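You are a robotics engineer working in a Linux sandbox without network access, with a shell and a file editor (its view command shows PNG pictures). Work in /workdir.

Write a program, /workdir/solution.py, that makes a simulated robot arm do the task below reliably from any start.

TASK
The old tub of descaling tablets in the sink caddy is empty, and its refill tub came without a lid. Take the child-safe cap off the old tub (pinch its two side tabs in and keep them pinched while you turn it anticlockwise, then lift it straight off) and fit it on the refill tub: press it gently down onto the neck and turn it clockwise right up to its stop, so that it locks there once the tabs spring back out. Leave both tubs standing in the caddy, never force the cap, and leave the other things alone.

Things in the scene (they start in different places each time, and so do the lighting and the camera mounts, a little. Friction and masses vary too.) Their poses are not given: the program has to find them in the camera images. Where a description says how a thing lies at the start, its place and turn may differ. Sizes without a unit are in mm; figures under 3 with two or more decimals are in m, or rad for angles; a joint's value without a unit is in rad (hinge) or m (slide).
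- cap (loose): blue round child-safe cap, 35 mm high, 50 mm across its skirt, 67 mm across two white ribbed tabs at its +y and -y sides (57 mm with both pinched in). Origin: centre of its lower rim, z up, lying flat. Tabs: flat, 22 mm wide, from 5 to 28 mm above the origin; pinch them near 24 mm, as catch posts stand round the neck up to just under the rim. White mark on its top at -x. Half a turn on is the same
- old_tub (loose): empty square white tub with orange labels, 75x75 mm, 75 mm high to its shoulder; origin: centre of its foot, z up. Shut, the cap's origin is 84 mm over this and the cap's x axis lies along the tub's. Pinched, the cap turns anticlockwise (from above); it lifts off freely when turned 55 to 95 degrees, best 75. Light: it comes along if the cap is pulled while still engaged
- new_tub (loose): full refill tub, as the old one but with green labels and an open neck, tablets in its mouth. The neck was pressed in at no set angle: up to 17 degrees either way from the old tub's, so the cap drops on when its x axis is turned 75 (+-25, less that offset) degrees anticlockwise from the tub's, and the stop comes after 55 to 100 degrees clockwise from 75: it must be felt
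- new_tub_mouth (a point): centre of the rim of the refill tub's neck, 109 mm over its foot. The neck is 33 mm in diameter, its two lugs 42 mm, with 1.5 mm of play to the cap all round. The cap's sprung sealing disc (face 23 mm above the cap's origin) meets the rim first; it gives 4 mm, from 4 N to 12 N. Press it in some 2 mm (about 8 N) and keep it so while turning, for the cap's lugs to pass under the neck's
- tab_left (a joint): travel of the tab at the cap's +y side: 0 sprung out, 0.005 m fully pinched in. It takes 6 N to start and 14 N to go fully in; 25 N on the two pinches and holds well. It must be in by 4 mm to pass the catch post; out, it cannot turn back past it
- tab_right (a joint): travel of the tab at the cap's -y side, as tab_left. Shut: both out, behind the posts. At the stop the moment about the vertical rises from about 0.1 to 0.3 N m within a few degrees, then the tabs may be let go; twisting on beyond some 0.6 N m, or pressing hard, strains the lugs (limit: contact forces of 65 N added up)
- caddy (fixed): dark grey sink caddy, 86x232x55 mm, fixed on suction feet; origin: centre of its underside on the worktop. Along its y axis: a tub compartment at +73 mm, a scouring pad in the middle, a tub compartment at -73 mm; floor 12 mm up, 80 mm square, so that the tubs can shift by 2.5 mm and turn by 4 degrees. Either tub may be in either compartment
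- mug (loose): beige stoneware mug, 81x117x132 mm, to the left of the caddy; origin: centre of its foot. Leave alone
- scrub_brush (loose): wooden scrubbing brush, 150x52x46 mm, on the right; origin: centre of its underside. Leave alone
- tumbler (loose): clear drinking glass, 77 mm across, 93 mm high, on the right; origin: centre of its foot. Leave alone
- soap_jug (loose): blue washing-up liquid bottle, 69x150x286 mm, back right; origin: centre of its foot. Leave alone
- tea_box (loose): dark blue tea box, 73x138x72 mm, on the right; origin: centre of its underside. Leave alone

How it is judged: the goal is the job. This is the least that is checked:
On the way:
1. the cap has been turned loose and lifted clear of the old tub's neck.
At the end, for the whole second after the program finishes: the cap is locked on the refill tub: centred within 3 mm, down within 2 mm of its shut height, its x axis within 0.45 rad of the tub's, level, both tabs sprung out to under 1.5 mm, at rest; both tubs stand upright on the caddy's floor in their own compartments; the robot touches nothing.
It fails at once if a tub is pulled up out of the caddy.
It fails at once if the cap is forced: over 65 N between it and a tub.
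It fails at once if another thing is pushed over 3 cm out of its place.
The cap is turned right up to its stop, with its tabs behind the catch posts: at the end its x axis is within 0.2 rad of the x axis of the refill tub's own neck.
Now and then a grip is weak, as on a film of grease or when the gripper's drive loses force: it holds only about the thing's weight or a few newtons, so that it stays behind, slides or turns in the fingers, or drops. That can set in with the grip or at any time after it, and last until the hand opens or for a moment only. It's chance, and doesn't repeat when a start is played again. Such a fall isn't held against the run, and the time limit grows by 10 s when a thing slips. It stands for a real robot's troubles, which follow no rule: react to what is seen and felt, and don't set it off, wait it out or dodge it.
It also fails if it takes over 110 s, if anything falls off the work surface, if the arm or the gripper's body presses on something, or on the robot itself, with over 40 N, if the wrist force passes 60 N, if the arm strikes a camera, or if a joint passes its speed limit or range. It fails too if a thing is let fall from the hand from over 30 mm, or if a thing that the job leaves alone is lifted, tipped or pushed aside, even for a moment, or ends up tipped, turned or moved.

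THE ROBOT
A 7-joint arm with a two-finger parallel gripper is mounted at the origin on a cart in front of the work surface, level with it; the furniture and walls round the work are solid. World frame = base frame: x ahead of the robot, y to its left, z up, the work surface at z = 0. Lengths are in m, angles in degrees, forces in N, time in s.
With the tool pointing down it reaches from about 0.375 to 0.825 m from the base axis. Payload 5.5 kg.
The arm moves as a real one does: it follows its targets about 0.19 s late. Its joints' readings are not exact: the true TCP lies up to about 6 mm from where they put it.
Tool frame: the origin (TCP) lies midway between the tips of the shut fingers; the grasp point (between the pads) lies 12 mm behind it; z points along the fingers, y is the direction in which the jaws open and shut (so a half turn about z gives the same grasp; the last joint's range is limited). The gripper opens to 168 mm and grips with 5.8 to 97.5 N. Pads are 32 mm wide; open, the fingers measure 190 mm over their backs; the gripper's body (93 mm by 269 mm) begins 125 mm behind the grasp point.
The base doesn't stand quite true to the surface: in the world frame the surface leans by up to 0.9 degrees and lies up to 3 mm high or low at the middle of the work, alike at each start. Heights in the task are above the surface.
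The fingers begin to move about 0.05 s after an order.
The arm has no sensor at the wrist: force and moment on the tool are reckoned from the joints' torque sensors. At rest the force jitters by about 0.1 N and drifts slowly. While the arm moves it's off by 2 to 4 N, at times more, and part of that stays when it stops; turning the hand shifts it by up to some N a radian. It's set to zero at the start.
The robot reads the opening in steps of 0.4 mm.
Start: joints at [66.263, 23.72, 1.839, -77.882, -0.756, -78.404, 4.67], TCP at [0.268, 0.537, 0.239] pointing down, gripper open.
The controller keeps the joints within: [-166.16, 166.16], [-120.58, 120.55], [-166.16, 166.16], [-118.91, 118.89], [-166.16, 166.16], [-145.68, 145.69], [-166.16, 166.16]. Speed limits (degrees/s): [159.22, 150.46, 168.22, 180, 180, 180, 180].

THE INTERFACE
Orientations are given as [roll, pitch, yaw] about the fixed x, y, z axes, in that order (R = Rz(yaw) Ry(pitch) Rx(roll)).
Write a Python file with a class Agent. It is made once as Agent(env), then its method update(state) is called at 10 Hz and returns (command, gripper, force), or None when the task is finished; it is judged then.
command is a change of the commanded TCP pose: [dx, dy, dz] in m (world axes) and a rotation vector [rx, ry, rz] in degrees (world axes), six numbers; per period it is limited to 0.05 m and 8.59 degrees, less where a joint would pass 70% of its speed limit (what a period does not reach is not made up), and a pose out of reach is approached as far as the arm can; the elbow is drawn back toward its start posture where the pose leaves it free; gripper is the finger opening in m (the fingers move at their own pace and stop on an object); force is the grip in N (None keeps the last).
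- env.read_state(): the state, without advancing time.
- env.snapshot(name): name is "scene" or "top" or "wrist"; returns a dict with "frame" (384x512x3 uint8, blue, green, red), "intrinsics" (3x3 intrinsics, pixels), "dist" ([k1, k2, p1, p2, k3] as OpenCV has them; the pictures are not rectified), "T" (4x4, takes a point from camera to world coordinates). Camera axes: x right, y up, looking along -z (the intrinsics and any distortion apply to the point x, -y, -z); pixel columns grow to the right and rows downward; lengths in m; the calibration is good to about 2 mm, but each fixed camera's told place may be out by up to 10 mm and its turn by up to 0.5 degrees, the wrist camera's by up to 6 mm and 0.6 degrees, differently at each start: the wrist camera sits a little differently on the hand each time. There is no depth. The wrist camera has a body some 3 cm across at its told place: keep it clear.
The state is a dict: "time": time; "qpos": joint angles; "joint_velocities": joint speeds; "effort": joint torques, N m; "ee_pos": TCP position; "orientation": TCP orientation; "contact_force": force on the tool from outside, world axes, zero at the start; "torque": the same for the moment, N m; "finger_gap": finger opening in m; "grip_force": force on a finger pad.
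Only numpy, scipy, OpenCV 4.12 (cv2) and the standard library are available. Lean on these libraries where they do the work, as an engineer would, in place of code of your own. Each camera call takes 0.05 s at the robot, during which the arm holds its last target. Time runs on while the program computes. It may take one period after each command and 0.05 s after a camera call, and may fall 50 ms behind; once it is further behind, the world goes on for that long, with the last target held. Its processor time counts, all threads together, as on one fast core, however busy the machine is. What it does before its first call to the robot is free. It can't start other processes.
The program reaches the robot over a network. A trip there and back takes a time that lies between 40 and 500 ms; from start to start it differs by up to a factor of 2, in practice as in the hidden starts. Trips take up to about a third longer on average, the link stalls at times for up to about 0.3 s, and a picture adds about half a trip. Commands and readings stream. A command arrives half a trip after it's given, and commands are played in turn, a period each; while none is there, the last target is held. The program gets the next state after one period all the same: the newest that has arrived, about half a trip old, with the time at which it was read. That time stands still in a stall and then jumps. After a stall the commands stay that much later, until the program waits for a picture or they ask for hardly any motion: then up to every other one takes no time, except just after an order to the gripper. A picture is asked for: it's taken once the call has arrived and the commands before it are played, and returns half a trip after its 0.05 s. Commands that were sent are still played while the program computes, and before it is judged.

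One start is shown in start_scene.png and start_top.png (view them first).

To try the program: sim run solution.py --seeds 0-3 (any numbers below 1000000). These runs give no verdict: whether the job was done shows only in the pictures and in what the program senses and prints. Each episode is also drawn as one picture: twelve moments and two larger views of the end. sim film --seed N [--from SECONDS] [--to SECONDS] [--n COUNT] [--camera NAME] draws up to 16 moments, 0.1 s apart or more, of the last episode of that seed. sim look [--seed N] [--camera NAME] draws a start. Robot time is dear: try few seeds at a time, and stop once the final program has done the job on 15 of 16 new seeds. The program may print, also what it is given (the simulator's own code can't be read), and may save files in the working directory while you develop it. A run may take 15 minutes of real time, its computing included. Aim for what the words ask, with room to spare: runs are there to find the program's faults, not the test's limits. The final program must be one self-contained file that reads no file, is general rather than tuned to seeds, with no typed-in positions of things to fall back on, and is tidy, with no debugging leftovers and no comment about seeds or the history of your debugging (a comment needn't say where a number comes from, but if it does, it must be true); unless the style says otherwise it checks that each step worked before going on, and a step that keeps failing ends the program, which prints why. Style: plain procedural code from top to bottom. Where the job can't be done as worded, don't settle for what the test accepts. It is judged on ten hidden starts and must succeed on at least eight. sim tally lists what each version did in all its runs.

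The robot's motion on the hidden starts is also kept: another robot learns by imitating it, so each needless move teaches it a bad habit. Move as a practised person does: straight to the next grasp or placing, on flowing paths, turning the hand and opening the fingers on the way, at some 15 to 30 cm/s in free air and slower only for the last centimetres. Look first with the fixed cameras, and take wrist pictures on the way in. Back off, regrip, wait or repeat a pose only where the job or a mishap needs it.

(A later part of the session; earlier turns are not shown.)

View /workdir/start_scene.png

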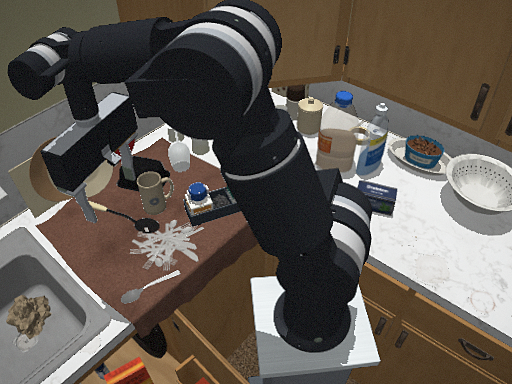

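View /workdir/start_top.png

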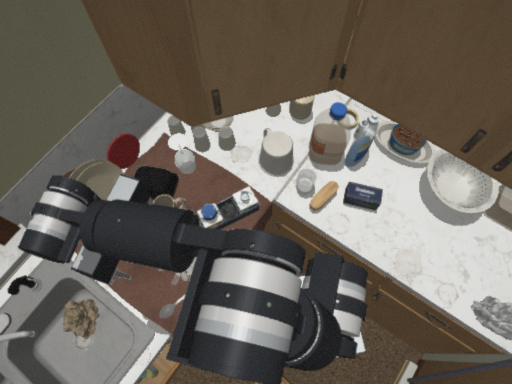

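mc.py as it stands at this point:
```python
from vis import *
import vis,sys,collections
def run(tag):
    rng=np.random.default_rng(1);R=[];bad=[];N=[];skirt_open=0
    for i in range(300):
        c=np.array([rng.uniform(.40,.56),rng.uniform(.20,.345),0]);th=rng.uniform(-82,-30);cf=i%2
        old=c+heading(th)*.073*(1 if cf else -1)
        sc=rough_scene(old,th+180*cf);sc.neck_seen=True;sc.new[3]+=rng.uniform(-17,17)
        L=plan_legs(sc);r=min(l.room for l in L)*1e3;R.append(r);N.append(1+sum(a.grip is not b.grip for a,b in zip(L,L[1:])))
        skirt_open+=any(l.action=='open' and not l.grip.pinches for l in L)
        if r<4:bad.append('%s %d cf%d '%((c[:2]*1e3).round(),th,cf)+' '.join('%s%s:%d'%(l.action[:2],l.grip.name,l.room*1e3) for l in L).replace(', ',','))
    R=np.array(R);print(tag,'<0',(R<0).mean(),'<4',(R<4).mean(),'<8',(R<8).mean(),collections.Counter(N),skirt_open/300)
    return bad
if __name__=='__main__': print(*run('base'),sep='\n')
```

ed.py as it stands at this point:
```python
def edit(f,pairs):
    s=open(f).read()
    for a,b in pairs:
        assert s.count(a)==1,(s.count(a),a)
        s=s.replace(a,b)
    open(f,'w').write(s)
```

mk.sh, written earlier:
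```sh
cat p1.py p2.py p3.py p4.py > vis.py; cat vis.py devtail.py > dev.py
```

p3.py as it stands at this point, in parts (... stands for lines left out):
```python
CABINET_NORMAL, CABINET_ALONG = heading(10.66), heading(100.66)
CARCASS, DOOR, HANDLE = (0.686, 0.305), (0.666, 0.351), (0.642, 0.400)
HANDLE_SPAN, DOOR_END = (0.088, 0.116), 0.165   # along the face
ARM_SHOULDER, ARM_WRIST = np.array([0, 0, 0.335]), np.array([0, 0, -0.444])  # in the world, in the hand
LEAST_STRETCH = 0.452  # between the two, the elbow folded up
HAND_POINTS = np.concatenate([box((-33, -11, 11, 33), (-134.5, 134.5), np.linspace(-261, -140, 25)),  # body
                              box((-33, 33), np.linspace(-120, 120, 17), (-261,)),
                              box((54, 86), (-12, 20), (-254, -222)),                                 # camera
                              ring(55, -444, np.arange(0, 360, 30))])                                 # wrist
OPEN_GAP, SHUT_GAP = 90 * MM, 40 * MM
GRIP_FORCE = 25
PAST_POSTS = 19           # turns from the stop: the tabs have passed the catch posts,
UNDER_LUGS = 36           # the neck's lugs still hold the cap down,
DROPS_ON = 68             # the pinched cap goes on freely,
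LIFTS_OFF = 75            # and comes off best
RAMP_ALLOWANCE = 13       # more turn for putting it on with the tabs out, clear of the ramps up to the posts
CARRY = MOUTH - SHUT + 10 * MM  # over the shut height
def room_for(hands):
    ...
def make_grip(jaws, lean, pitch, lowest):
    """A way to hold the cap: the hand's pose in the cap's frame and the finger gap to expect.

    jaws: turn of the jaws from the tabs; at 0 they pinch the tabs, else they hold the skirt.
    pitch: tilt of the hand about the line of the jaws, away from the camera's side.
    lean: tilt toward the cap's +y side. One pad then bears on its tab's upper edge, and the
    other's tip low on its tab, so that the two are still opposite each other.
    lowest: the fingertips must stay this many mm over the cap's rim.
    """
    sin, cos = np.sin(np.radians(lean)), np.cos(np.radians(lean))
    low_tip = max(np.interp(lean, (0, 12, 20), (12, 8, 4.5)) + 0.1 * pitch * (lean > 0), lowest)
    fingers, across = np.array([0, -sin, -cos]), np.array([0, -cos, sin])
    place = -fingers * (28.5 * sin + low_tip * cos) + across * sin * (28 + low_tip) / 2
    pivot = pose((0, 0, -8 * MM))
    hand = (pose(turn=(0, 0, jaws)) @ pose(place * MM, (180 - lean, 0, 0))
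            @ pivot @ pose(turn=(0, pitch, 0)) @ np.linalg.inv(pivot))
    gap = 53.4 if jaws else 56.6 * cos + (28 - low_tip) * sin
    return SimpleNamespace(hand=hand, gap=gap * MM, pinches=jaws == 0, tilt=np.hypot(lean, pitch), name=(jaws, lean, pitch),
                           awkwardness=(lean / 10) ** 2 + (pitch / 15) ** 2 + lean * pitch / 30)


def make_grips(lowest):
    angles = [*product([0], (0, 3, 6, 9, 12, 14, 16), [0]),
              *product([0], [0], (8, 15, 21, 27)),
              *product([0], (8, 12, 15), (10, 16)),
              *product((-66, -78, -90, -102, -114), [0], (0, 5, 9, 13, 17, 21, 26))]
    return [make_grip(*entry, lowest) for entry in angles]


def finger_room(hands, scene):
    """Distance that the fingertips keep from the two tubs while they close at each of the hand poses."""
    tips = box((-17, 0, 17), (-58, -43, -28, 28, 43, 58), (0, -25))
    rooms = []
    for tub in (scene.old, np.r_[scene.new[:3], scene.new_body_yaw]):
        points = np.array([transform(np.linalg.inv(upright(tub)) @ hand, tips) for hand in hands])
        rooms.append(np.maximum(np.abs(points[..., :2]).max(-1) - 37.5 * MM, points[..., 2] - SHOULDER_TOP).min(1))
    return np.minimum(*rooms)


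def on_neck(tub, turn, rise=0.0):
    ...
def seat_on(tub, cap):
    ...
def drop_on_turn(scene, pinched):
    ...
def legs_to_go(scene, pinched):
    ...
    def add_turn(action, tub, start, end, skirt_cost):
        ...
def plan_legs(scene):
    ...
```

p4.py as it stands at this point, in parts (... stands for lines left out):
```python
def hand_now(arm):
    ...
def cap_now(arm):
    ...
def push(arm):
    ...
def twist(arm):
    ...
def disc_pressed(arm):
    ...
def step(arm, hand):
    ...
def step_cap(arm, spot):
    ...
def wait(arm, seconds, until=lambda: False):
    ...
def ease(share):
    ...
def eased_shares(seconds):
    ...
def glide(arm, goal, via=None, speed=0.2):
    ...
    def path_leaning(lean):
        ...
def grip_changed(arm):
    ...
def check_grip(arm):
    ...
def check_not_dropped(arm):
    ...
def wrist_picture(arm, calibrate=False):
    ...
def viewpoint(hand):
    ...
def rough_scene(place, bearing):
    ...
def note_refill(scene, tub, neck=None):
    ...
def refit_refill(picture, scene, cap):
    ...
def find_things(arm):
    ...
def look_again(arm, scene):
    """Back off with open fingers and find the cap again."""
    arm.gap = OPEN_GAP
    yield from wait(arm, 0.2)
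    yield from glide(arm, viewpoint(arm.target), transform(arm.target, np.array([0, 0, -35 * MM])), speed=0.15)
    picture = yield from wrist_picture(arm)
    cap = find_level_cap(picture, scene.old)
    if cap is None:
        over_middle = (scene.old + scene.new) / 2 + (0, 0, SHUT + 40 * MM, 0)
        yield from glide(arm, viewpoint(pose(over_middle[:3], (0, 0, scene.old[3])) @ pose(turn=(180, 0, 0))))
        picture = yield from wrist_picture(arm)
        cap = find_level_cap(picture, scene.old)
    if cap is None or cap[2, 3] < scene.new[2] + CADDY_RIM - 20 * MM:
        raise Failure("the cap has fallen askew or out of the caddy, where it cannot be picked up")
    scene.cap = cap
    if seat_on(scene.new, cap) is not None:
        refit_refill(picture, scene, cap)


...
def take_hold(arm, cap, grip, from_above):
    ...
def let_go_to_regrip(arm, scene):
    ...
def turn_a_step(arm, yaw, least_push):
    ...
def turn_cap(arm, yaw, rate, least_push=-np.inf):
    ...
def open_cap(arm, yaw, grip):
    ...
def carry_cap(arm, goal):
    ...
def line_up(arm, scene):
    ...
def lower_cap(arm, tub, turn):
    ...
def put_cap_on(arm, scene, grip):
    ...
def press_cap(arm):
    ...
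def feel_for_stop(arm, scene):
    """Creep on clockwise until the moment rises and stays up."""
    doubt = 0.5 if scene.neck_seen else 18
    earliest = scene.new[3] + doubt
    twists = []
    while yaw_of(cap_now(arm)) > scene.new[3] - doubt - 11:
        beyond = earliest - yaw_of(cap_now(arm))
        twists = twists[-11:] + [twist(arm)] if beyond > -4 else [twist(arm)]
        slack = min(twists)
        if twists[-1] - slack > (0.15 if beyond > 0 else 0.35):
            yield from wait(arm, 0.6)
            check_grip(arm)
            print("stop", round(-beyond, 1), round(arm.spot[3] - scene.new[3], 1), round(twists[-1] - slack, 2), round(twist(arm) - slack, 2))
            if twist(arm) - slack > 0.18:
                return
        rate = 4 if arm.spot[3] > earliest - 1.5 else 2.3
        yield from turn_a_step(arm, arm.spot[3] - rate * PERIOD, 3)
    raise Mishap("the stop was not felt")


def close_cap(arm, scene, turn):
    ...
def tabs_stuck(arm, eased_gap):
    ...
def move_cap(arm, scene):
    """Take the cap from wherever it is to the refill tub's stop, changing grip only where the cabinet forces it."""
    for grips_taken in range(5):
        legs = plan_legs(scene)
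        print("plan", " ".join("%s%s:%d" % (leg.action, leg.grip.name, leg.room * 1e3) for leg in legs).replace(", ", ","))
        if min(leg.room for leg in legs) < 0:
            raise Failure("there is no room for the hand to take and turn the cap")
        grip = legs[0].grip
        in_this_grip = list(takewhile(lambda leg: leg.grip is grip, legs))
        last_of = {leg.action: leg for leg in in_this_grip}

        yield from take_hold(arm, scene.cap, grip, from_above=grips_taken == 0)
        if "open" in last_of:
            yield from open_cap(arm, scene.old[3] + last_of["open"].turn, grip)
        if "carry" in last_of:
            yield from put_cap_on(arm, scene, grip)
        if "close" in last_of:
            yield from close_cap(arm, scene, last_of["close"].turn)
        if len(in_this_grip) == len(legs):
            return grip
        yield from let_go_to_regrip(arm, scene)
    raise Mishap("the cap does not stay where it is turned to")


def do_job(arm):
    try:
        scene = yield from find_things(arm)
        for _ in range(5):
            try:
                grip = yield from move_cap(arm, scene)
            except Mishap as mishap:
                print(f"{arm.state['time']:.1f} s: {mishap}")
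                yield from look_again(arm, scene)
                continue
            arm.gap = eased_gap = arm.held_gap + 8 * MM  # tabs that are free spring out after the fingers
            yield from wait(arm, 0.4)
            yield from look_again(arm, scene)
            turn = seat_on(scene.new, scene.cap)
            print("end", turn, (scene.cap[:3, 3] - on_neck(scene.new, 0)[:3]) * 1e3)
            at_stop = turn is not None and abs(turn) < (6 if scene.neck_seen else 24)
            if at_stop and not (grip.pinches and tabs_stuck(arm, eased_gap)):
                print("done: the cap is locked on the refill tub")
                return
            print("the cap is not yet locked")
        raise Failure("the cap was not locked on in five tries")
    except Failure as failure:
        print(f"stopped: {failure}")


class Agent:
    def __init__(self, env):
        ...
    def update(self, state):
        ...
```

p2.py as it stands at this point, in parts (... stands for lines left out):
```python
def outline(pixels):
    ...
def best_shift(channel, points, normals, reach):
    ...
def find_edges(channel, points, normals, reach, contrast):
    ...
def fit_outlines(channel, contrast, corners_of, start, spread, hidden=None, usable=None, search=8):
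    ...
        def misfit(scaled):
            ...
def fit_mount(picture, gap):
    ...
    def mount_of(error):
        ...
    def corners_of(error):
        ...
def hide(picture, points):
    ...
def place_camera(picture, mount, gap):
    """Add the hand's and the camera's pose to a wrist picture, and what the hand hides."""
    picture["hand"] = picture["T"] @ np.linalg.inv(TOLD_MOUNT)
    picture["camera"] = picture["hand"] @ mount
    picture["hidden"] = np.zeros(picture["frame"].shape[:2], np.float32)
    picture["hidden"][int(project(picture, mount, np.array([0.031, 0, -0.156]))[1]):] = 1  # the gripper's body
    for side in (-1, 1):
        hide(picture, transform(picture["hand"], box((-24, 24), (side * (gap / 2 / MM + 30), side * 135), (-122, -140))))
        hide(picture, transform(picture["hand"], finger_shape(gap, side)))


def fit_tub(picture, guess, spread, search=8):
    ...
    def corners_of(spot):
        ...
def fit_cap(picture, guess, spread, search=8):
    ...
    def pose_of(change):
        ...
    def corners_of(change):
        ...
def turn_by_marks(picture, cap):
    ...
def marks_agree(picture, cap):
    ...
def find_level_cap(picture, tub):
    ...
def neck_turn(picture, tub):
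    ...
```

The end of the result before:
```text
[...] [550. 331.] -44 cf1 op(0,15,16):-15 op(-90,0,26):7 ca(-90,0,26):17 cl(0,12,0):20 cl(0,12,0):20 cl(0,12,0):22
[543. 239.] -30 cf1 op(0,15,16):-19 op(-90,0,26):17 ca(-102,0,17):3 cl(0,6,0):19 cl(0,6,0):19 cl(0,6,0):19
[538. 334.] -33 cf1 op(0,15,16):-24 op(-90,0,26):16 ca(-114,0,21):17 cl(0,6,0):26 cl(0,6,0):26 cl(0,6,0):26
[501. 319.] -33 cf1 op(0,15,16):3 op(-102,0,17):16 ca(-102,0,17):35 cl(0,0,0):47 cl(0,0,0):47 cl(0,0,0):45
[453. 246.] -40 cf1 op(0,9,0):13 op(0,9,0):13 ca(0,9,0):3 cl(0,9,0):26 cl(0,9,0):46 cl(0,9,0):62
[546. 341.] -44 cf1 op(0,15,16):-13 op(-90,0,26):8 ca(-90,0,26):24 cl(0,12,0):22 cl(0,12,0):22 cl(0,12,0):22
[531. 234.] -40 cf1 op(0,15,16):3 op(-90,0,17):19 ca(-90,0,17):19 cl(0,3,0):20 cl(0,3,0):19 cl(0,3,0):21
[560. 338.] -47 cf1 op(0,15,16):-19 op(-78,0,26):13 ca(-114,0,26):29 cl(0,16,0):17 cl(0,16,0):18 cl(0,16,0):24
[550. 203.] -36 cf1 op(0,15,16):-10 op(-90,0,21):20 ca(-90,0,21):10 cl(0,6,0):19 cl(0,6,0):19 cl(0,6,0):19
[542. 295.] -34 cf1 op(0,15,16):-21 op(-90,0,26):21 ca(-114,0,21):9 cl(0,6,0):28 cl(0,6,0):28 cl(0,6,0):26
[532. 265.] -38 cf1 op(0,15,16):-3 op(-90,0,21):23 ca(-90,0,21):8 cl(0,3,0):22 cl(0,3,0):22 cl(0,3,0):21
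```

```bash
cd /workdir && cat > mc2.py <<'E'
from mc import *
base=vis.make_grips
def variant(extra):
    def mg(lowest):
        out=base(lowest)
        for lean,pitch,shift in extra:
            g=make_grip(0,lean,pitch,lowest);g.hand=pose((shift*MM,0,0))@g.hand;g.name=(shift,lean,pitch);g.awkwardness+=6;out.append(g)
        return out
    vis.make_grips=mg
variant([(l,p,0) for l in (8,12,16) for p in (6,13,19,22,25,30)]);run('finer')
variant([(l,p,-12) for l in (0,8,12,16) for p in (0,6,10,13,16,19,22,27)]);run('shift12')
variant([(l,p,-16) for l in (0,8,12,16) for p in (0,6,10,13,16,19,22,27)]);run('shift16')
variant([(l,p,-22) for l in (0,8,12,16,20) for p in (0,6,10,13,16,19,22,27)]);print(*run('shift22'),sep='\n')
vis.PAST_POSTS=15;variant([]);run('15')
variant([(l,p,0) for l in (8,12,16) for p in (6,13,19,22,25,30)]);print(*run('15 finer'),sep='\n')
E
python3 mc2.py
```

```text
finer <0 0.016666666666666666 <4 0.04 <8 0.14666666666666667 Counter({1: 189, 3: 105, 4: 6}) 0.11333333333333333
shift12 <0 0.013333333333333334 <4 0.03666666666666667 <8 0.15 Counter({1: 190, 3: 103, 4: 7}) 0.10333333333333333
shift16 <0 0.013333333333333334 <4 0.03 <8 0.14333333333333334 Counter({1: 193, 3: 100, 4: 7}) 0.10666666666666667
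shift22 <0 0.006666666666666667 <4 0.016666666666666666 <8 0.09333333333333334 Counter({1: 208, 3: 83, 4: 9}) 0.08333333333333333
[555. 312.] -40 cf1 op(-22,20,22):0 op(-90,0,26):8 ca(-90,0,26):12 cl(0,12,0):22 cl(0,12,0):22 cl(0,12,0):22
[543. 239.] -30 cf1 op(-22,20,19):0 op(-90,0,26):17 ca(-102,0,17):3 cl(0,6,0):19 cl(0,6,0):19 cl(0,6,0):19
[538. 334.] -33 cf1 op(-22,20,22):0 op(-90,0,26):16 ca(-114,0,21):17 cl(0,6,0):26 cl(0,6,0):26 cl(0,6,0):26
[453. 246.] -40 cf1 op(0,9,0):13 op(0,9,0):13 ca(0,9,0):3 cl(0,9,0):26 cl(0,9,0):46 cl(0,9,0):62
[542. 295.] -34 cf1 op(-22,20,19):0 op(-90,0,26):21 ca(-114,0,21):9 cl(0,6,0):28 cl(0,6,0):28 cl(0,6,0):26
15 <0 0.03666666666666667 <4 0.07333333333333333 <8 0.17333333333333334 Counter({1: 188, 3: 103, 4: 7, 5: 1, 2: 1}) 0.11666666666666667
15 finer <0 0.013333333333333334 <4 0.03 <8 0.14333333333333334 Counter({1: 189, 3: 101, 4: 9, 5: 1}) 0.11
[520. 241.] -56 cf1 op(0,16,0):11 op(0,16,0):3 ca(-90,0,13):24 cl(0,6,0):25 cl(0,6,0):23 cl(0,6,0):27
[555. 312.] -40 cf1 op(0,16,30):-3 op(-90,0,26):2 ca(-90,0,26):12 cl(0,12,0):22 cl(0,12,0):22 cl(0,12,0):22
[543. 239.] -30 cf1 op(0,16,25):-4 op(-90,0,26):17 ca(-102,0,17):3 cl(0,6,0):19 cl(0,6,0):19 cl(0,6,0):20
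[538. 334.] -33 cf1 op(0,16,30):-2 op(-90,0,26):16 ca(-114,0,21):17 cl(0,6,0):26 cl(0,6,0):26 cl(0,6,0):27
[453. 246.] -40 cf1 op(0,9,0):15 op(0,9,0):13 ca(0,9,0):3 cl(0,9,0):26 cl(0,9,0):46 cl(0,9,0):66
[560. 338.] -47 cf1 op(0,16,30):2 op(-78,0,26):10 ca(-114,0,26):29 cl(0,16,0):17 cl(0,16,0):18 cl(0,16,0):27
[550. 203.] -36 cf1 op(0,16,22):1 op(-90,0,21):13 ca(-90,0,21):10 cl(0,6,0):19 cl(0,6,0):19 cl(0,6,0):19
[542. 295.] -34 cf1 op(0,12,30):-4 op(-90,0,26):21 ca(-114,0,21):9 cl(0,6,0):28 cl(0,6,0):28 cl(0,6,0):27
[506. 222.] -42 cf1 op(0,16,0):6 op(0,16,0):3 ca(-90,0,9):20 cl(0,0,0):32 cl(0,0,0):32 cl(0,0,0):33
```

```bash
cd /workdir && python3 - <<'E'
from ed import edit
edit('p3.py',[('''              *product([0], (8, 12, 15), (10, 16)),
''','''              *product([0], (8, 12, 15), (10, 16)),
              *product([0], (12, 16), (22, 28)),
'''),
("box((-17, 0, 17), (-58, -43, -28, 28, 43, 58), (0, -25))","box((-16, 0, 16), (-56, -42, -28, 28, 42, 56), (0, -25))")])
edit('p4.py',[('''where it cannot be picked up")
''','''where it cannot be picked up")
    if cap[2, 3] < scene.new[2] + SHOULDER_TOP:  # between the tubs: the flat tabs will line up with the pads
        off_square = nearest_half_turn(2 * (yaw_of(cap) - scene.old[3]) , 0)
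        cap = cap @ pose(turn=(0, 0, -np.clip(off_square, -16, 16)))
'''),
("> scene.new[3] - doubt - 11:","> scene.new[3] - doubt - 15:"),
('''            at_stop = turn is not None and abs(turn) < (6 if scene.neck_seen else 24)
''','''            at_stop = turn is not None and turn < (6 if scene.neck_seen else 24)
'''),
])
edit('p4.py',[('''        off_square = nearest_half_turn(2 * (yaw_of(cap) - scene.old[3]) , 0)
''','''        off_square = (yaw_of(cap) - scene.old[3] + 45) % 90 - 45
''')])
E
sh mk.sh; python3 mc.py | head -1; cat vis.py j4.py devtail.py > probe.py; echo 1.4 > drop.txt; sim run probe.py --seeds 10; sim run dev.py --seeds 42
```

```text
base <0 0.02 <4 0.04666666666666667 <8 0.15333333333333332 Counter({1: 188, 3: 105, 4: 6, 2: 1}) 0.11666666666666667
seed 10: ran (42.47 s, 0.06 s of it while the program computed)
  peaks (forces smoothed over 0.04 s; joint_speed as a share of its limit): {'wrist_N': 32.3, 'joint_speed': 0.33}
  printed:
    log 20
    found [500.  150.4  12.   13.2] [469.6 290.6  10.3  19.6] 12.151721734540853 62 135
    plan open(0,9,0):37 open(0,9,0):23 carry(0,9,0):19 close(0,9,0):38 close(0,9,0):38 close(0,9,0):51
    gap 58.1 58.9
    9.7 s: the cap slipped out of the fingers
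    plan carry(0,12,0):2 close(0,12,0):45 close(0,12,0):45 close(0,12,0):55
    gap 50.5 56.9
    14.0 s: the fingers stopped 50.5 mm apart, not 56.9 mm
    plan carry(0,6,0):0 close(0,6,0):28 close(0,6,0):29 close(0,6,0):45
    gap 56.7 57.3
    lineup 64 [ 1.8  0.1 -2.1] [  1.    0.1 -17. ]
    refit 62 [ 2.7  1.2 -0.   1.2]
    contact 3.6354067496834066
    stop -1.8 -2.6 0.29 0.08
    stop -3.9 -4.6 0.21 0.44
    refit 105 [-0.1  0.4  0.8 -2.1]
    end 0.019232843746067374 [ 0.7 -0.3 -1.5]
    tabs [0.8 0.9 0.9]
    the cap is not yet locked
    plan close(0,0,0):59
    gap 56.7 56.6
    stop -3.2 -3.7 0.19 0.34
    refit 92 [ 0.2  0.1 -0.  -0.4]
    end -0.6442970308957001 [-0.7  0.1  0.5]
    tabs [7.8 7.6 7.6]
    done: the cap is locked on the refill tub
seed 10 drawn, picture: /workdir/pics/film_33_10.png
1 run
seed 42: ran (34.1 s, 0.05 s of it while the program computed)
  peaks (forces smoothed over 0.04 s; joint_speed as a share of its limit): {'wrist_N': 15.38, 'joint_speed': 0.48}
  printed:
    log 21
    found [583.7 279.2  10.3  39.7] [491.8 393.    9.3  24.4] 40.26615493865243 56 151
    plan open(0,16,22):10 open(-78,0,26):30 carry(-78,0,26):23 close(0,9,0):17 close(0,9,0):25 close(0,9,0):41
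    gap 60.3 59.8
    released -0.13334805572863218 [ 0.6 -0.  -0.2] 72
    plan open(-78,0,26):30 carry(-78,0,26):23 close(0,9,0):17 close(0,9,0):25 close(0,9,0):41
    gap 53.8 53.4
    lineup 41 [-0.1  0.5 -2.8] [-0.1 -0.2 -0.5]
    refit 21 [ 1.5  0.8  0.  -0.1]
    contact 2.2251756452757174
    released -1.647533147929252 [-0.4 -0.4  1.4] 83
    refit 89 [-0.3  0.3 -0.6 -0.4]
    plan close(0,9,0):15 close(0,9,0):24 close(0,9,0):41
    gap 58.1 58.9
    stop -0.3 -1.4 0.22 0.38
    refit 97 [ 0.6  0.7  1.2 -0.1]
    end -0.8191622110773835 [-0.8 -0.2 -0.4]
    tabs [8.5 8.2 8.2]
    done: the cap is locked on the refill tub
seed 42 drawn, picture: /workdir/pics/film_34_42.png
1 run
```

```bash
cd /workdir && mkdir -p old && cp p?.py vis.py old/ && python3 - <<'E'
import re
from ed import edit
s=open('p4.py').read()
s=re.sub(r'''^ *print\(["'](found|plan|gap|released|lineup|refit|contact|stop|tabs|end)["'],.*\n''','',s,flags=re.M)
open('p4.py','w').write(s)
edit('p3.py',[(" name=(jaws, lean, pitch),","")])
edit('p4.py',[('''                print("done: the cap is locked on the refill tub")
''','''                print(f"done: the cap is locked on the refill tub, turned {turn:.1f} degrees from its neck")
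'''),
('''        yield from let_go_to_regrip(arm, scene)
''','''        print(f"changing grip after the {in_this_grip[-1].action} leg, for want of room")
        yield from let_go_to_regrip(arm, scene)
''')])
E
sh mk.sh; cp vis.py solution.py; grep -n print solution.py; awk 'length>120{print FILENAME":"FNR": "length}' solution.py; python3 -m pyflakes solution.py 2>&1 | head; python3 - <<'E'
import ast,re
s=open('/workdir/solution.py').read();t=ast.parse(s)
names=[n.name for n in t.body if isinstance(n,(ast.FunctionDef,ast.ClassDef))]+[x.id for n in t.body if isinstance(n,ast.Assign) for tt in n.targets for x in ast.walk(tt) if isinstance(x,ast.Name)]
print([n for n in names if len(re.findall(r'\b'+n+r'\b',s))<2]); print(len(s.splitlines()))
E
sed -n '/choosing grips/,$p' solution.py
```

```text
681:            print(mishap)
692:        print("the cap and the refill tub were not made out in the wrist picture")
808:        print("the cap was not made out in the fingers; going by how it was taken")
854:        print("the cap caught on the neck")
923:        print(f"changing grip after the {in_this_grip[-1].action} leg, for want of room")
935:                print(f"{arm.state['time']:.1f} s: {mishap}")
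944:                print(f"done: the cap is locked on the refill tub, turned {turn:.1f} degrees from its neck")
946:            print("the cap is not yet locked")
949:        print(f"stopped: {failure}")
solution.py:306: 121
solution.py:733: 122
solution.py:781: 122
['Agent']
962
# ---------------------------------------------------------------- choosing grips

# A wall cabinet overhangs the work, lower than the top of the gripper's body. It is fixed furniture,
# measured by touch and camera: for each part, its face's distance along the normal and its lower edge.
CABINET_NORMAL, CABINET_ALONG = heading(10.66), heading(100.66)
CARCASS, DOOR, HANDLE = (0.686, 0.305), (0.666, 0.351), (0.642, 0.400)
HANDLE_SPAN, DOOR_END = (0.088, 0.116), 0.165   # along the face

ARM_SHOULDER, ARM_WRIST = np.array([0, 0, 0.335]), np.array([0, 0, -0.444])  # in the world, in the hand
LEAST_STRETCH = 0.452  # between the two, the elbow folded up
HAND_POINTS = np.concatenate([box((-33, -11, 11, 33), (-134.5, 134.5), np.linspace(-261, -140, 25)),  # body
                              box((-33, 33), np.linspace(-120, 120, 17), (-261,)),
                              box((54, 86), (-12, 20), (-254, -222)),                                 # camera
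                              ring(55, -444, np.arange(0, 360, 30))])                                 # wrist

OPEN_GAP, SHUT_GAP = 90 * MM, 40 * MM
GRIP_FORCE = 25
PAST_POSTS = 19           # turns from the stop: the tabs have passed the catch posts,
UNDER_LUGS = 36           # the neck's lugs still hold the cap down,
DROPS_ON = 68             # the pinched cap goes on freely,
LIFTS_OFF = 75            # and comes off best
RAMP_ALLOWANCE = 13       # more turn for putting it on with the tabs out, clear of the ramps up to the posts
CARRY = MOUTH - SHUT + 10 * MM  # over the shut height


def room_for(hands):
    """Room left at hand poses: the lesser of the distance to the cabinet and what the elbow can still fold."""
    turns, places = hands[..., :3, :3], hands[..., :3, 3]
    depth, along, height = ((axis @ turns) @ HAND_POINTS.T + (places @ axis)[..., None]
                            for axis in (CABINET_NORMAL, CABINET_ALONG, np.array([0, 0, 1.0])))
    carcass, door, handle = (np.maximum(face - depth, edge - height) for face, edge in (CARCASS, DOOR, HANDLE))
    door = np.maximum(door, along - DOOR_END)
    handle = np.maximum(handle, np.maximum(HANDLE_SPAN[0] - along, along - HANDLE_SPAN[1]))
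    stretch = np.linalg.norm(places + turns @ ARM_WRIST - ARM_SHOULDER, axis=-1)
    return np.minimum(np.minimum(np.minimum(carcass, door), handle).min(-1), stretch - LEAST_STRETCH)


def make_grip(jaws, lean, pitch, lowest):
    """A way to hold the cap: the hand's pose in the cap's frame and the finger gap to expect.

    jaws: turn of the jaws from the tabs; at 0 they pinch the tabs, else they hold the skirt.
    pitch: tilt of the hand about the line of the jaws, away from the camera's side.
    lean: tilt toward the cap's +y side. One pad then bears on its tab's upper edge, and the
    other's tip low on its tab, so that the two are still opposite each other.
    lowest: the fingertips must stay this many mm over the cap's rim.
    """
    sin, cos = np.sin(np.radians(lean)), np.cos(np.radians(lean))
    low_tip = max(np.interp(lean, (0, 12, 20), (12, 8, 4.5)) + 0.1 * pitch * (lean > 0), lowest)
    fingers, across = np.array([0, -sin, -cos]), np.array([0, -cos, sin])
    place = -fingers * (28.5 * sin + low_tip * cos) + across * sin * (28 + low_tip) / 2
    pivot = pose((0, 0, -8 * MM))
    hand = (pose(turn=(0, 0, jaws)) @ pose(place * MM, (180 - lean, 0, 0))
            @ pivot @ pose(turn=(0, pitch, 0)) @ np.linalg.inv(pivot))
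    gap = 53.4 if jaws else 56.6 * cos + (28 - low_tip) * sin
    return SimpleNamespace(hand=hand, gap=gap * MM, pinches=jaws == 0, tilt=np.hypot(lean, pitch),
                           awkwardness=(lean / 10) ** 2 + (pitch / 15) ** 2 + lean * pitch / 30)


def make_grips(lowest):
    angles = [*product([0], (0, 3, 6, 9, 12, 14, 16), [0]),
              *product([0], [0], (8, 15, 21, 27)),
              *product([0], (8, 12, 15), (10, 16)),
              *product([0], (12, 16), (22, 28)),
              *product((-66, -78, -90, -102, -114), [0], (0, 5, 9, 13, 17, 21, 26))]
    return [make_grip(*entry, lowest) for entry in angles]


def finger_room(hands, scene):
    """Distance that the fingertips keep from the two tubs while they close at each of the hand poses."""
    tips = box((-16, 0, 16), (-56, -42, -28, 28, 42, 56), (0, -25))
    rooms = []
    for tub in (scene.old, np.r_[scene.new[:3], scene.new_body_yaw]):
        points = np.array([transform(np.linalg.inv(upright(tub)) @ hand, tips) for hand in hands])
        rooms.append(np.maximum(np.abs(points[..., :2]).max(-1) - 37.5 * MM, points[..., 2] - SHOULDER_TOP).min(1))
    return np.minimum(*rooms)


def on_neck(tub, turn, rise=0.0):
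    """Spot of the cap on a tub's neck, turned from the neck's x axis and raised from the shut height."""
    return tub + (0, 0, SHUT + rise, turn)


def seat_on(tub, cap):
    """Turn of the cap from a tub's stop if it is down on that tub's neck, else None."""
    offset = cap[:3, 3] - on_neck(tub, 0)[:3]
    turn = nearest_half_turn(yaw_of(cap) - tub[3], 45)
    if np.hypot(*offset[:2]) > 7 * MM or offset[2] > 6.5 * MM or not -30 < turn < 110:
        return None
    return turn


def drop_on_turn(scene, pinched):
    """Turn from the refill tub's neck at which the cap is put on."""
    if not scene.neck_seen:
        return LIFTS_OFF
    return DROPS_ON if pinched else DROPS_ON + RAMP_ALLOWANCE


def legs_to_go(scene, pinched):
    """What is left to do with the cap. The grip may change between legs, where the cap stays put by itself.

    skirt_cost tells how much rather the tabs should be pinched on a leg.
    """
    legs = []

    def add_turn(action, tub, start, end, skirt_cost):
        poses = [upright(on_neck(tub, turn)) for turn in np.linspace(start, end, 5)]
        legs.append(SimpleNamespace(action=action, poses=poses, turn=end, skirt_cost=skirt_cost))
        return end

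    turn = seat_on(scene.new, scene.cap)
    if turn is None:
        turn = seat_on(scene.old, scene.cap)
        if turn is not None and turn < PAST_POSTS - 5:
            turn = add_turn("open", scene.old, turn, PAST_POSTS, np.inf)
        if turn is not None and not LIFTS_OFF - 8 < turn < LIFTS_OFF + 17:
            add_turn("open", scene.old, turn, LIFTS_OFF, 30)
        start = legs[-1].poses[-1] if legs else scene.cap
        turn = drop_on_turn(scene, pinched)
        lifted = np.r_[start[:2, 3], on_neck(scene.old, 0, CARRY)[2], yaw_of(start)]
        spots = [*np.linspace(lifted, on_neck(scene.new, turn, CARRY), 5), on_neck(scene.new, turn)]
        legs.append(SimpleNamespace(action="carry", poses=[start, *map(upright, spots)], skirt_cost=2))
    for end, skirt_cost in ((UNDER_LUGS, 1), (PAST_POSTS, 3)):
        if turn > end + 6:
            turn = add_turn("close", scene.new, turn, end, skirt_cost)
    add_turn("close", scene.new, turn, -6 if scene.neck_seen else -23, 30)
    return legs


def plan_legs(scene):
    """The legs to go, each with a grip: pinching the tabs, with few regrips, little tilt and room to spare."""
    legs = legs_to_go(scene, pinched=True)
    sunk = scene.new[2] + CADDY_RIM - scene.cap[2, 3]
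    grips = make_grips(lowest=min(sunk / MM + 4, 21))
    hands, pinches = np.array([grip.hand for grip in grips]), np.array([grip.pinches for grip in grips])
    regrip_cost = 12 * (1 - np.eye(len(grips)))
    total, chosen = np.zeros(len(grips)), [[] for _ in grips]
    for leg, skirt_leg in zip(legs, legs_to_go(scene, pinched=False)):
        poses = np.where(pinches[:, None, None, None], leg.poses, skirt_leg.poses)
        leg.room = room_for(poses @ hands[:, None]).min(1)
        if leg is legs[0] and scene.cap[2, 3] < scene.new[2] + SHOULDER_TOP:  # fallen between the tubs
            leg.room = np.minimum(leg.room, finger_room(scene.cap @ hands, scene))
        cost = 70 * np.exp(np.minimum(-leg.room / (3 * MM), 20))
        cost += [grip.awkwardness / 4 + (0 if grip.pinches else leg.skirt_cost) for grip in grips]
        before = (total + regrip_cost).argmin(1)
        total = (total + regrip_cost).min(1) + cost
        chosen = [chosen[last] + [index] for index, last in enumerate(before)]
    for leg, index in zip(legs, chosen[total.argmin()]):
        leg.grip, leg.room = grips[index], leg.room[index]
    return legs


# ---------------------------------------------------------------- moving

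def hand_now(arm):
    return euler_pose(arm.state["ee_pos"], arm.state["orientation"])


def cap_now(arm):
    """Pose of the held cap by the arm's newest reading."""
    return hand_now(arm) @ np.linalg.inv(arm.hand_in_cap)


def push(arm):
    return arm.state["contact_force"][2]


def twist(arm):
    """Moment on the hand about its own axis, which runs through the cap; anticlockwise from above."""
    return -arm.state["torque"] @ hand_now(arm)[:3, 2]


def disc_pressed(arm):
    return push(arm) - arm.free_push > 5.3


def step(arm, hand):
    """One period: send the hand's next target."""
    change = np.r_[hand[:3, 3] - arm.target[:3, 3], turn_between(arm.target, hand)]
    arm.target = hand
    yield change, arm.gap, GRIP_FORCE


def step_cap(arm, spot):
    arm.spot = np.asarray(spot, float)
    yield from step(arm, upright(arm.spot) @ arm.hand_in_cap)


def wait(arm, seconds, until=lambda: False):
    """Hold still for a time or until a condition holds; returns whether it does."""
    for _ in range(round(seconds / PERIOD)):
        if until():
            break
        yield from step(arm, arm.target)
    return until()


def ease(share):
    return (1 - np.cos(np.pi * np.clip(share, 0, 1))) / 2


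def eased_shares(seconds):
    count = max(2, int(np.ceil(seconds / PERIOD)))
    return ease(np.arange(1, count + 1) / count)


def glide(arm, goal, via=None, speed=0.2):
    """Move the empty hand on a curve drawn toward `via`, leaning from the cabinet on the way if it must."""
    start, end = arm.target[:3, 3], goal[:3, 3]
    via = (start + end) / 2 if via is None else via
    turn = turn_between(arm.target, goal)
    length = (np.linalg.norm(via - start) + np.linalg.norm(end - via) + np.linalg.norm(end - start)) / 2
    shares = eased_shares(max(length / speed, np.linalg.norm(turn) / 55) + 0.3)

    def path_leaning(lean):
        path = np.array([pose(turn=-CABINET_ALONG * lean * np.sin(np.pi * u)) @ pose(turn=turn * u) @ arm.target
                         for u in shares])
        path[:, :3, 3] = [(1 - u) ** 2 * start + 2 * u * (1 - u) * via + u ** 2 * end for u in shares]
        return path

    enough = min(room_for(np.array([arm.target, goal])).min() - MM, 12 * MM)
    for hand in max(map(path_leaning, (0, 2, 4, 6, 9, 12, -3, -6)), key=lambda path: min(room_for(path).min(), enough)):
        yield from step(arm, hand)


def grip_changed(arm):
    return abs(arm.state["finger_gap"] - arm.held_gap) > 1.3 * MM or arm.state["grip_force"] < 0.5 * GRIP_FORCE


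def check_grip(arm):
    if grip_changed(arm):
        raise Mishap("the grip on the cap gave way")


def check_not_dropped(arm):
    if arm.state["finger_gap"] < 47 * MM:
        raise Mishap("the cap slipped out of the fingers")


# ---------------------------------------------------------------- looking

def wrist_picture(arm, calibrate=False):
    """A wrist picture once the hand has come to rest; with open fingers it can show the camera's mount anew."""
    yield from wait(arm, 0.2)
    picture = add_channels(arm.env.snapshot("wrist"))
    arm.state = arm.env.read_state()
    if calibrate:
        mount = fit_mount(picture, arm.state["finger_gap"])
        if mount is None:
            raise Mishap("the finger pads were not made out in the wrist picture")
        arm.mount = mount
    place_camera(picture, arm.mount, arm.state["finger_gap"])
    return picture


def viewpoint(hand):
    """A hand pose a little over and behind another, from which the camera sees what is under that one."""
    choices = np.array([pose((0, 0, 58 * MM) - CABINET_NORMAL * away) @ hand @ pose((-back, 0, 0))
                        for away in np.arange(0, 0.13, 0.01) for back in (40 * MM, 20 * MM, 0)])
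    return choices[np.minimum(room_for(choices), 14 * MM).argmax()]


def rough_scene(place, bearing):
    """The things' spots from the cap's place and the bearing to the refill tub.

    The yaw of the refill tub's spot is that of its neck, if neck_seen, else that of its body.
    """
    old = np.array([place[0], place[1], FLOOR - 2 * MM, nearest_half_turn(bearing + 90, 40)])
    return SimpleNamespace(cap=upright(on_neck(old, 0)), old=old, new=old + (*TUB_PITCH * heading(bearing), 0),
                           new_body_yaw=old[3], neck_seen=False)


def note_refill(scene, tub, neck=None):
    """Note the refill tub's spot and, if given, its neck's turn from its body."""
    scene.neck_seen |= neck is not None
    neck = scene.new[3] - scene.new_body_yaw if neck is None else neck
    scene.new, scene.new_body_yaw = tub + (0, 0, 0, neck), tub[3]


def refit_refill(picture, scene, cap):
    """Measure the refill tub again from what the cap over it leaves in view."""
    hide(picture, transform(cap, CAP_SHAPE * (1.05, 1.05, 1)))
    hide(picture, transform(cap, box((-12, 12), (-34.5, 34.5), (0, 29))))
    tub, agreeing = fit_tub(picture, np.r_[scene.new[:3], scene.new_body_yaw], (3 * MM, 3 * MM, 0.3 * MM, 2), search=4)
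    if agreeing >= 15:
        note_refill(scene, tub)


def find_things(arm):
    """Find the caddy with a fixed camera, then measure the cap and the refill tub on the way in."""
    picture = add_channels(arm.env.snapshot("top"))
    found = find_caddy(picture, picture["T"])
    if found is None:
        picture = add_channels(arm.env.snapshot("scene"))
        found = find_caddy_by_label(picture, picture["T"])
    if found is None:
        raise Failure("the fixed cameras do not show the cap")

    arm.gap = OPEN_GAP
    for attempt in range(3):
        scene = rough_scene(*found)
        grip = plan_legs(scene)[0].grip
        view = viewpoint(pose((0, 0, 0.02 * attempt)) @ scene.cap @ grip.hand)
        via = 0.35 * arm.target[:3, 3] + 0.65 * view[:3, 3]
        via[2] = max(arm.target[2, 3], view[2, 3])
        yield from glide(arm, view, via)
        try:
            picture = yield from wrist_picture(arm, calibrate=True)
        except Mishap as mishap:
            print(mishap)
            continue
        found = find_caddy(picture, picture["camera"]) or found
        scene = rough_scene(*found)
        cap, cap_points = fit_cap(picture, scene.cap, (0.01, 0.01, 0.003, 0.01))
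        tub, tub_points = fit_tub(picture, scene.new, (0.01, 0.01, 0.003, 5))
        pitch = np.linalg.norm(tub[:2] - cap[:2, 3])
        if cap_points > 25 and tub_points > 50 and abs(pitch - TUB_PITCH) < 9 * MM and abs(yaw_of(cap) - tub[3]) < 15:
            scene.cap, scene.old = cap, np.r_[cap[:3, 3] - (0, 0, SHUT), yaw_of(cap)]
            note_refill(scene, tub, neck_turn(picture, tub))
            return scene
        print("the cap and the refill tub were not made out in the wrist picture")
    raise Failure("the wrist camera does not show the cap and the refill tub clearly")


def look_again(arm, scene):
    """Back off with open fingers and find the cap again."""
    arm.gap = OPEN_GAP
    yield from wait(arm, 0.2)
    yield from glide(arm, viewpoint(arm.target), transform(arm.target, np.array([0, 0, -35 * MM])), speed=0.15)
    picture = yield from wrist_picture(arm)
    cap = find_level_cap(picture, scene.old)
    if cap is None:
        over_middle = (scene.old + scene.new) / 2 + (0, 0, SHUT + 40 * MM, 0)
        yield from glide(arm, viewpoint(pose(over_middle[:3], (0, 0, scene.old[3])) @ pose(turn=(180, 0, 0))))
        picture = yield from wrist_picture(arm)
        cap = find_level_cap(picture, scene.old)
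    if cap is None or cap[2, 3] < scene.new[2] + CADDY_RIM - 20 * MM:
        raise Failure("the cap has fallen askew or out of the caddy, where it cannot be picked up")
    if cap[2, 3] < scene.new[2] + SHOULDER_TOP:  # between the tubs: the flat tabs will line up with the pads
        off_square = (yaw_of(cap) - scene.old[3] + 45) % 90 - 45
        cap = cap @ pose(turn=(0, 0, -np.clip(off_square, -16, 16)))
    scene.cap = cap
    if seat_on(scene.new, cap) is not None:
        refit_refill(picture, scene, cap)


# ---------------------------------------------------------------- the steps

def take_hold(arm, cap, grip, from_above):
    """Bring the open fingers round the cap, from above or from another grip on it, and close them."""
    goal = cap @ grip.hand
    if from_above:
        yield from glide(arm, goal, transform(goal, np.array([0, 0, -35 * MM])), speed=0.12)
    else:
        yield from glide(arm, goal, (arm.target[:3, 3] + goal[:3, 3]) / 2 + (0, 0, 8 * MM))
    arm.spot, arm.hand_in_cap = np.r_[cap[:3, 3], yaw_of(cap)], grip.hand
    yield from wait(arm, 0.3)

    arm.gap = SHUT_GAP
    yield from wait(arm, 1.5, lambda: arm.state["finger_gap"] < OPEN_GAP - 5 * MM)
    arm.free_push = arm.recent[-2]["contact_force"][2]
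    if not (yield from wait(arm, 1.0, lambda: min(state["grip_force"] for state in arm.recent[-2:]) > 0.75 * GRIP_FORCE)):
        raise Mishap("the fingers closed without a firm grip")
    arm.held_gap = arm.state["finger_gap"]
    if abs(arm.held_gap - grip.gap) > (1.6 if grip.pinches else 4) * MM:
        raise Mishap(f"the fingers stopped {arm.held_gap / MM:.1f} mm apart, not {grip.gap / MM:.1f} mm")


def let_go_to_regrip(arm, scene):
    """Ease the fingers off the cap, and see how it has settled."""
    for extra in (3, 6, 9, 12):
        arm.gap = arm.held_gap + extra * MM
        yield from wait(arm, PERIOD)
    arm.gap = OPEN_GAP
    yield from wait(arm, 0.2)
    picture = yield from wrist_picture(arm)
    cap, agreeing = fit_cap(picture, upright(arm.spot), (2 * MM, 2 * MM, 2 * MM, 0.01), search=4)
    if agreeing < 20:
        raise Mishap("the cap is not where it was let go")
    scene.cap = cap
    if seat_on(scene.new, cap) is not None:
        refit_refill(picture, scene, cap)


def turn_a_step(arm, yaw, least_push):
    """One period of turning, with the height trimmed to keep the push on the cap gentle."""
    pressing = push(arm) - arm.free_push
    trim = 0.15 * MM if pressing > 13 else -0.07 * MM if pressing < least_push else 0
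    yield from step_cap(arm, (*arm.spot[:2], arm.spot[2] + trim, yaw))
    check_grip(arm)


def turn_cap(arm, yaw, rate, least_push=-np.inf):
    """Turn the held cap about its axis, as long as the grip holds and the cap goes along easily."""
    start, slack = arm.spot[3], twist(arm)
    for share in eased_shares(abs(yaw - start) / rate + 0.2):
        yield from turn_a_step(arm, start + share * (yaw - start), least_push)
        if abs(twist(arm) - slack) > 1.2:
            raise Mishap("the cap does not turn easily")


def open_cap(arm, yaw, grip):
    """Turn the cap anticlockwise on the old tub, and make sure that it has come along."""
    arm.spot[2] += min(grip.tilt / 15, 1.3) * MM  # a tilted hand sags as it starts to turn
    yield from turn_cap(arm, yaw, 42)
    yield from wait(arm, 1.5, lambda: yaw_of(cap_now(arm)) > yaw - 13 or grip_changed(arm))
    check_grip(arm)
    if not grip.pinches:  # the round skirt can turn in the fingers without the gap changing
        picture = yield from wrist_picture(arm)
        cap = fit_cap(picture, picture["hand"] @ np.linalg.inv(arm.hand_in_cap), (2 * MM, 2 * MM, 2 * MM, 1), search=3)[0]
        if abs(yaw_of(cap) - yaw) > 10:
            raise Mishap("the cap turned in the fingers")


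def carry_cap(arm, goal):
    """Lift the cap straight up and, as it comes clear, take it across."""
    start = arm.spot
    rise = np.array([0, 0, max(goal[2] - start[2], CARRY if goal[2] - start[2] > 0.02 else 0), 0])
    across = goal - start - rise
    rise_time = 0.6 + rise[2] / 0.08
    across_time = 0.5 + max(np.linalg.norm(across[:3]) / 0.18, abs(across[3]) / 50)
    for time in np.arange(PERIOD, rise_time + across_time - 0.1, PERIOD):
        risen, crossed = ease(time / rise_time), ease((time - rise_time + 0.2) / across_time)
        yield from step_cap(arm, start + rise * risen + across * crossed)
        if rise[2] * risen < 20 * MM < rise[2]:  # still round the neck, where it is safe to let go
            check_grip(arm)
        check_not_dropped(arm)


def line_up(arm, scene):
    """See the held cap and the refill tub in one picture, so that the errors of arm and camera cancel."""
    picture = yield from wrist_picture(arm)
    check_not_dropped(arm)
    expected = picture["hand"] @ np.linalg.inv(arm.hand_in_cap)
    cap, agreeing = fit_cap(picture, expected, (2 * MM, 2 * MM, 2 * MM, 1.5), search=5)
    if agreeing < 15:
        print("the cap was not made out in the fingers; going by how it was taken")
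        cap = expected
    shift = np.linalg.inv(expected) @ cap
    arm.hand_in_cap = np.linalg.inv(upright((*shift[:3, 3], yaw_of(shift)))) @ arm.hand_in_cap
    held = arm.target @ np.linalg.inv(arm.hand_in_cap)
    arm.spot = np.r_[held[:3, 3], yaw_of(held)]
    refit_refill(picture, scene, cap)


def lower_cap(arm, tub, turn):
    """Lower the cap over a neck until the sealing disc is pressed in; returns False if it catches on the rim.

    The arm is stiff and its readings come late, so the target is never led more than a few mm below the last reading.
    """
    start, entry = arm.spot, on_neck(tub, turn, MOUTH - SHUT + 3 * MM)
    for share in eased_shares(0.4 + abs(entry[3] - start[3]) / 40):
        yield from step_cap(arm, start + share * (entry - start))
    shut = tub[2] + SHUT
    pushes = []
    while arm.spot[2] > shut - 6 * MM:
        check_not_dropped(arm)
        height = cap_now(arm)[2, 3]
        pushes.append(push(arm))
        if height > shut + 6 * MM:
            arm.free_push = np.median(pushes[-15:])
        elif pushes[-1] - arm.free_push > 3:
            yield from step_cap(arm, (*arm.spot[:2], height - 2 * MM, arm.spot[3]))
            yield from wait(arm, 0.9, lambda: disc_pressed(arm))
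            return True
        if height < entry[2] and pushes[-1] - arm.free_push > 12:
            if height < entry[2] - 13 * MM:  # far enough round the neck to settle on it when let go
                raise Mishap("the cap jams on the neck")
            return False
        lead = np.clip(height - shut - 1.5 * MM, 2.5 * MM, 4.5 * MM)
        yield from step_cap(arm, arm.spot - (0, 0, np.clip(arm.spot[2] - height + lead, 0.1 * MM, 0.7 * MM), 0))
    raise Mishap("the sealing disc was not felt")


def put_cap_on(arm, scene, grip):
    """Take the loose cap to the refill tub and set it down on the neck."""
    turn = drop_on_turn(scene, grip.pinches)
    for _ in range(3):
        yield from carry_cap(arm, on_neck(scene.new, turn, CARRY))
        yield from line_up(arm, scene)
        if (yield from lower_cap(arm, scene.new, turn)):
            return
        print("the cap caught on the neck")
    raise Failure("the cap keeps catching on the refill tub's neck")


def press_cap(arm):
    """Make sure that the sealing disc is pressed in, so that the cap's lugs will pass under the neck's."""
    for _ in range(5):
        check_grip(arm)
        if disc_pressed(arm):
            return
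        yield from step_cap(arm, arm.spot - (0, 0, 1.3 * MM, 0))
        yield from wait(arm, 0.9, lambda: disc_pressed(arm))
    raise Mishap("the cap cannot be pressed down")


def feel_for_stop(arm, scene):
    """Creep on clockwise until the moment rises and stays up."""
    doubt = 0.5 if scene.neck_seen else 18
    earliest = scene.new[3] + doubt
    twists = []
    while yaw_of(cap_now(arm)) > scene.new[3] - doubt - 15:
        beyond = earliest - yaw_of(cap_now(arm))
        twists = twists[-11:] + [twist(arm)] if beyond > -4 else [twist(arm)]
        slack = min(twists)
        if twists[-1] - slack > (0.15 if beyond > 0 else 0.35):
            yield from wait(arm, 0.6)
            check_grip(arm)
            if twist(arm) - slack > 0.18:
                return
        rate = 4 if arm.spot[3] > earliest - 1.5 else 2.3
        yield from turn_a_step(arm, arm.spot[3] - rate * PERIOD, 3)
    raise Mishap("the stop was not felt")


def close_cap(arm, scene, turn):
    """Keep the cap pressed down and turn it clockwise: to a turn from the stop or, if that is negative, to the stop."""
    if arm.spot[3] - scene.new[3] > UNDER_LUGS + 6:
        yield from press_cap(arm)
    near_stop = 4 if scene.neck_seen else 22
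    yield from turn_cap(arm, min(scene.new[3] + max(turn, near_stop), arm.spot[3]), 34, least_push=3)
    if turn < 0:
        yield from feel_for_stop(arm, scene)


def tabs_stuck(arm, eased_gap):
    """Whether the tabs failed to follow the fingers while these were lately eased to a gap."""
    forces = [state["grip_force"] for state in arm.recent if abs(state["finger_gap"] - eased_gap) < 0.8 * MM]
    return len(forces) > 1 and max(forces) < 2.5


def move_cap(arm, scene):
    """Take the cap from wherever it is to the refill tub's stop, changing grip only where the cabinet forces it."""
    for grips_taken in range(5):
        legs = plan_legs(scene)
        if min(leg.room for leg in legs) < 0:
            raise Failure("there is no room for the hand to take and turn the cap")
        grip = legs[0].grip
        in_this_grip = list(takewhile(lambda leg: leg.grip is grip, legs))
        last_of = {leg.action: leg for leg in in_this_grip}

        yield from take_hold(arm, scene.cap, grip, from_above=grips_taken == 0)
        if "open" in last_of:
            yield from open_cap(arm, scene.old[3] + last_of["open"].turn, grip)
        if "carry" in last_of:
            yield from put_cap_on(arm, scene, grip)
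        if "close" in last_of:
            yield from close_cap(arm, scene, last_of["close"].turn)
        if len(in_this_grip) == len(legs):
            return grip
        print(f"changing grip after the {in_this_grip[-1].action} leg, for want of room")
        yield from let_go_to_regrip(arm, scene)
    raise Mishap("the cap does not stay where it is turned to")


def do_job(arm):
    try:
        scene = yield from find_things(arm)
        for _ in range(5):
            try:
                grip = yield from move_cap(arm, scene)
            except Mishap as mishap:
                print(f"{arm.state['time']:.1f} s: {mishap}")
                yield from look_again(arm, scene)
                continue
            arm.gap = eased_gap = arm.held_gap + 8 * MM  # tabs that are free spring out after the fingers
            yield from wait(arm, 0.4)
            yield from look_again(arm, scene)
            turn = seat_on(scene.new, scene.cap)
            at_stop = turn is not None and turn < (6 if scene.neck_seen else 24)
            if at_stop and not (grip.pinches and tabs_stuck(arm, eased_gap)):
                print(f"done: the cap is locked on the refill tub, turned {turn:.1f} degrees from its neck")
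                return
            print("the cap is not yet locked")
        raise Failure("the cap was not locked on in five tries")
    except Failure as failure:
        print(f"stopped: {failure}")


class Agent:
    def __init__(self, env):
        state = env.read_state()
        self.arm = SimpleNamespace(env=env, state=state, recent=[state], gap=state["finger_gap"], mount=TOLD_MOUNT,
                                   target=euler_pose(state["ee_pos"], state["orientation"]))
        self.job = do_job(self.arm)

    def update(self, state):
        self.arm.state = state
        self.arm.recent = self.arm.recent[-30:] + [state]
        return next(self.job, None)
```

```bash
cd /workdir && sed -n 306p solution.py && python3 - <<'E'
from ed import edit
edit('p2.py',[('''        hide(picture, transform(picture["hand"], box((-24, 24), (side * (gap / 2 / MM + 30), side * 135), (-122, -140))))
''','''        slide = box((-24, 24), (side * (gap / 2 / MM + 30), side * 135), (-122, -140))
        hide(picture, transform(picture["hand"], slide))
''')])
edit('p3.py',[("np.hypot(*offset[:2]) > 7 * MM","np.hypot(*offset[:2]) > 12 * MM")])
edit('p4.py',[('''    if not (yield from wait(arm, 1.0, lambda: min(state["grip_force"] for state in arm.recent[-2:]) > 0.75 * GRIP_FORCE)):
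''','''    if not (yield from wait(arm, 1.0, lambda: grip_is_firm(arm))):
'''),
('''def grip_changed(arm):''','''def grip_is_firm(arm):
    return min(state["grip_force"] for state in arm.recent[-2:]) > 0.75 * GRIP_FORCE


def grip_changed(arm):'''),
('''        cap = fit_cap(picture, picture["hand"] @ np.linalg.inv(arm.hand_in_cap), (2 * MM, 2 * MM, 2 * MM, 1), search=3)[0]
''','''        expected = picture["hand"] @ np.linalg.inv(arm.hand_in_cap)
        cap = fit_cap(picture, expected, (2 * MM, 2 * MM, 2 * MM, 1), search=3)[0]
'''),
("  # between the tubs: the flat tabs will line up with the pads","  # between the tubs: take it more nearly square to the caddy"),
])
E
sh mk.sh; cp vis.py solution.py; awk 'length>120' solution.py; sim run solution.py --seeds 100-103
```

```text
        hide(picture, transform(picture["hand"], box((-24, 24), (side * (gap / 2 / MM + 30), side * 135), (-122, -140))))
seed 100: ran (27.1 s)
  peaks (forces smoothed over 0.04 s; joint_speed as a share of its limit): {'wrist_N': 10.89, 'joint_speed': 0.3}
  printed:
    done: the cap is locked on the refill tub, turned -2.7 degrees from its neck
seed 101: ran (28.42 s)
  peaks (forces smoothed over 0.04 s; joint_speed as a share of its limit): {'wrist_N': 18.47, 'joint_speed': 0.38}
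  printed:
    done: the cap is locked on the refill tub, turned -0.3 degrees from its neck
seed 102: ran (26.58 s)
  peaks (forces smoothed over 0.04 s; joint_speed as a share of its limit): {'wrist_N': 23.69, 'joint_speed': 0.34}
  printed:
    done: the cap is locked on the refill tub, turned -0.7 degrees from its neck
seed 103: ran (27.27 s)
  peaks (forces smoothed over 0.04 s; joint_speed as a share of its limit): {'wrist_N': 23.04, 'joint_speed': 0.34}
  printed:
    done: the cap is locked on the refill tub, turned -2.8 degrees from its neck
seed 100 drawn, picture: /workdir/pics/film_38_100.png
seed 101 drawn, picture: /workdir/pics/film_38_101.png
seed 102 drawn, picture: /workdir/pics/film_38_102.png
seed 103 drawn, picture: /workdir/pics/film_38_103.png
4 run
```

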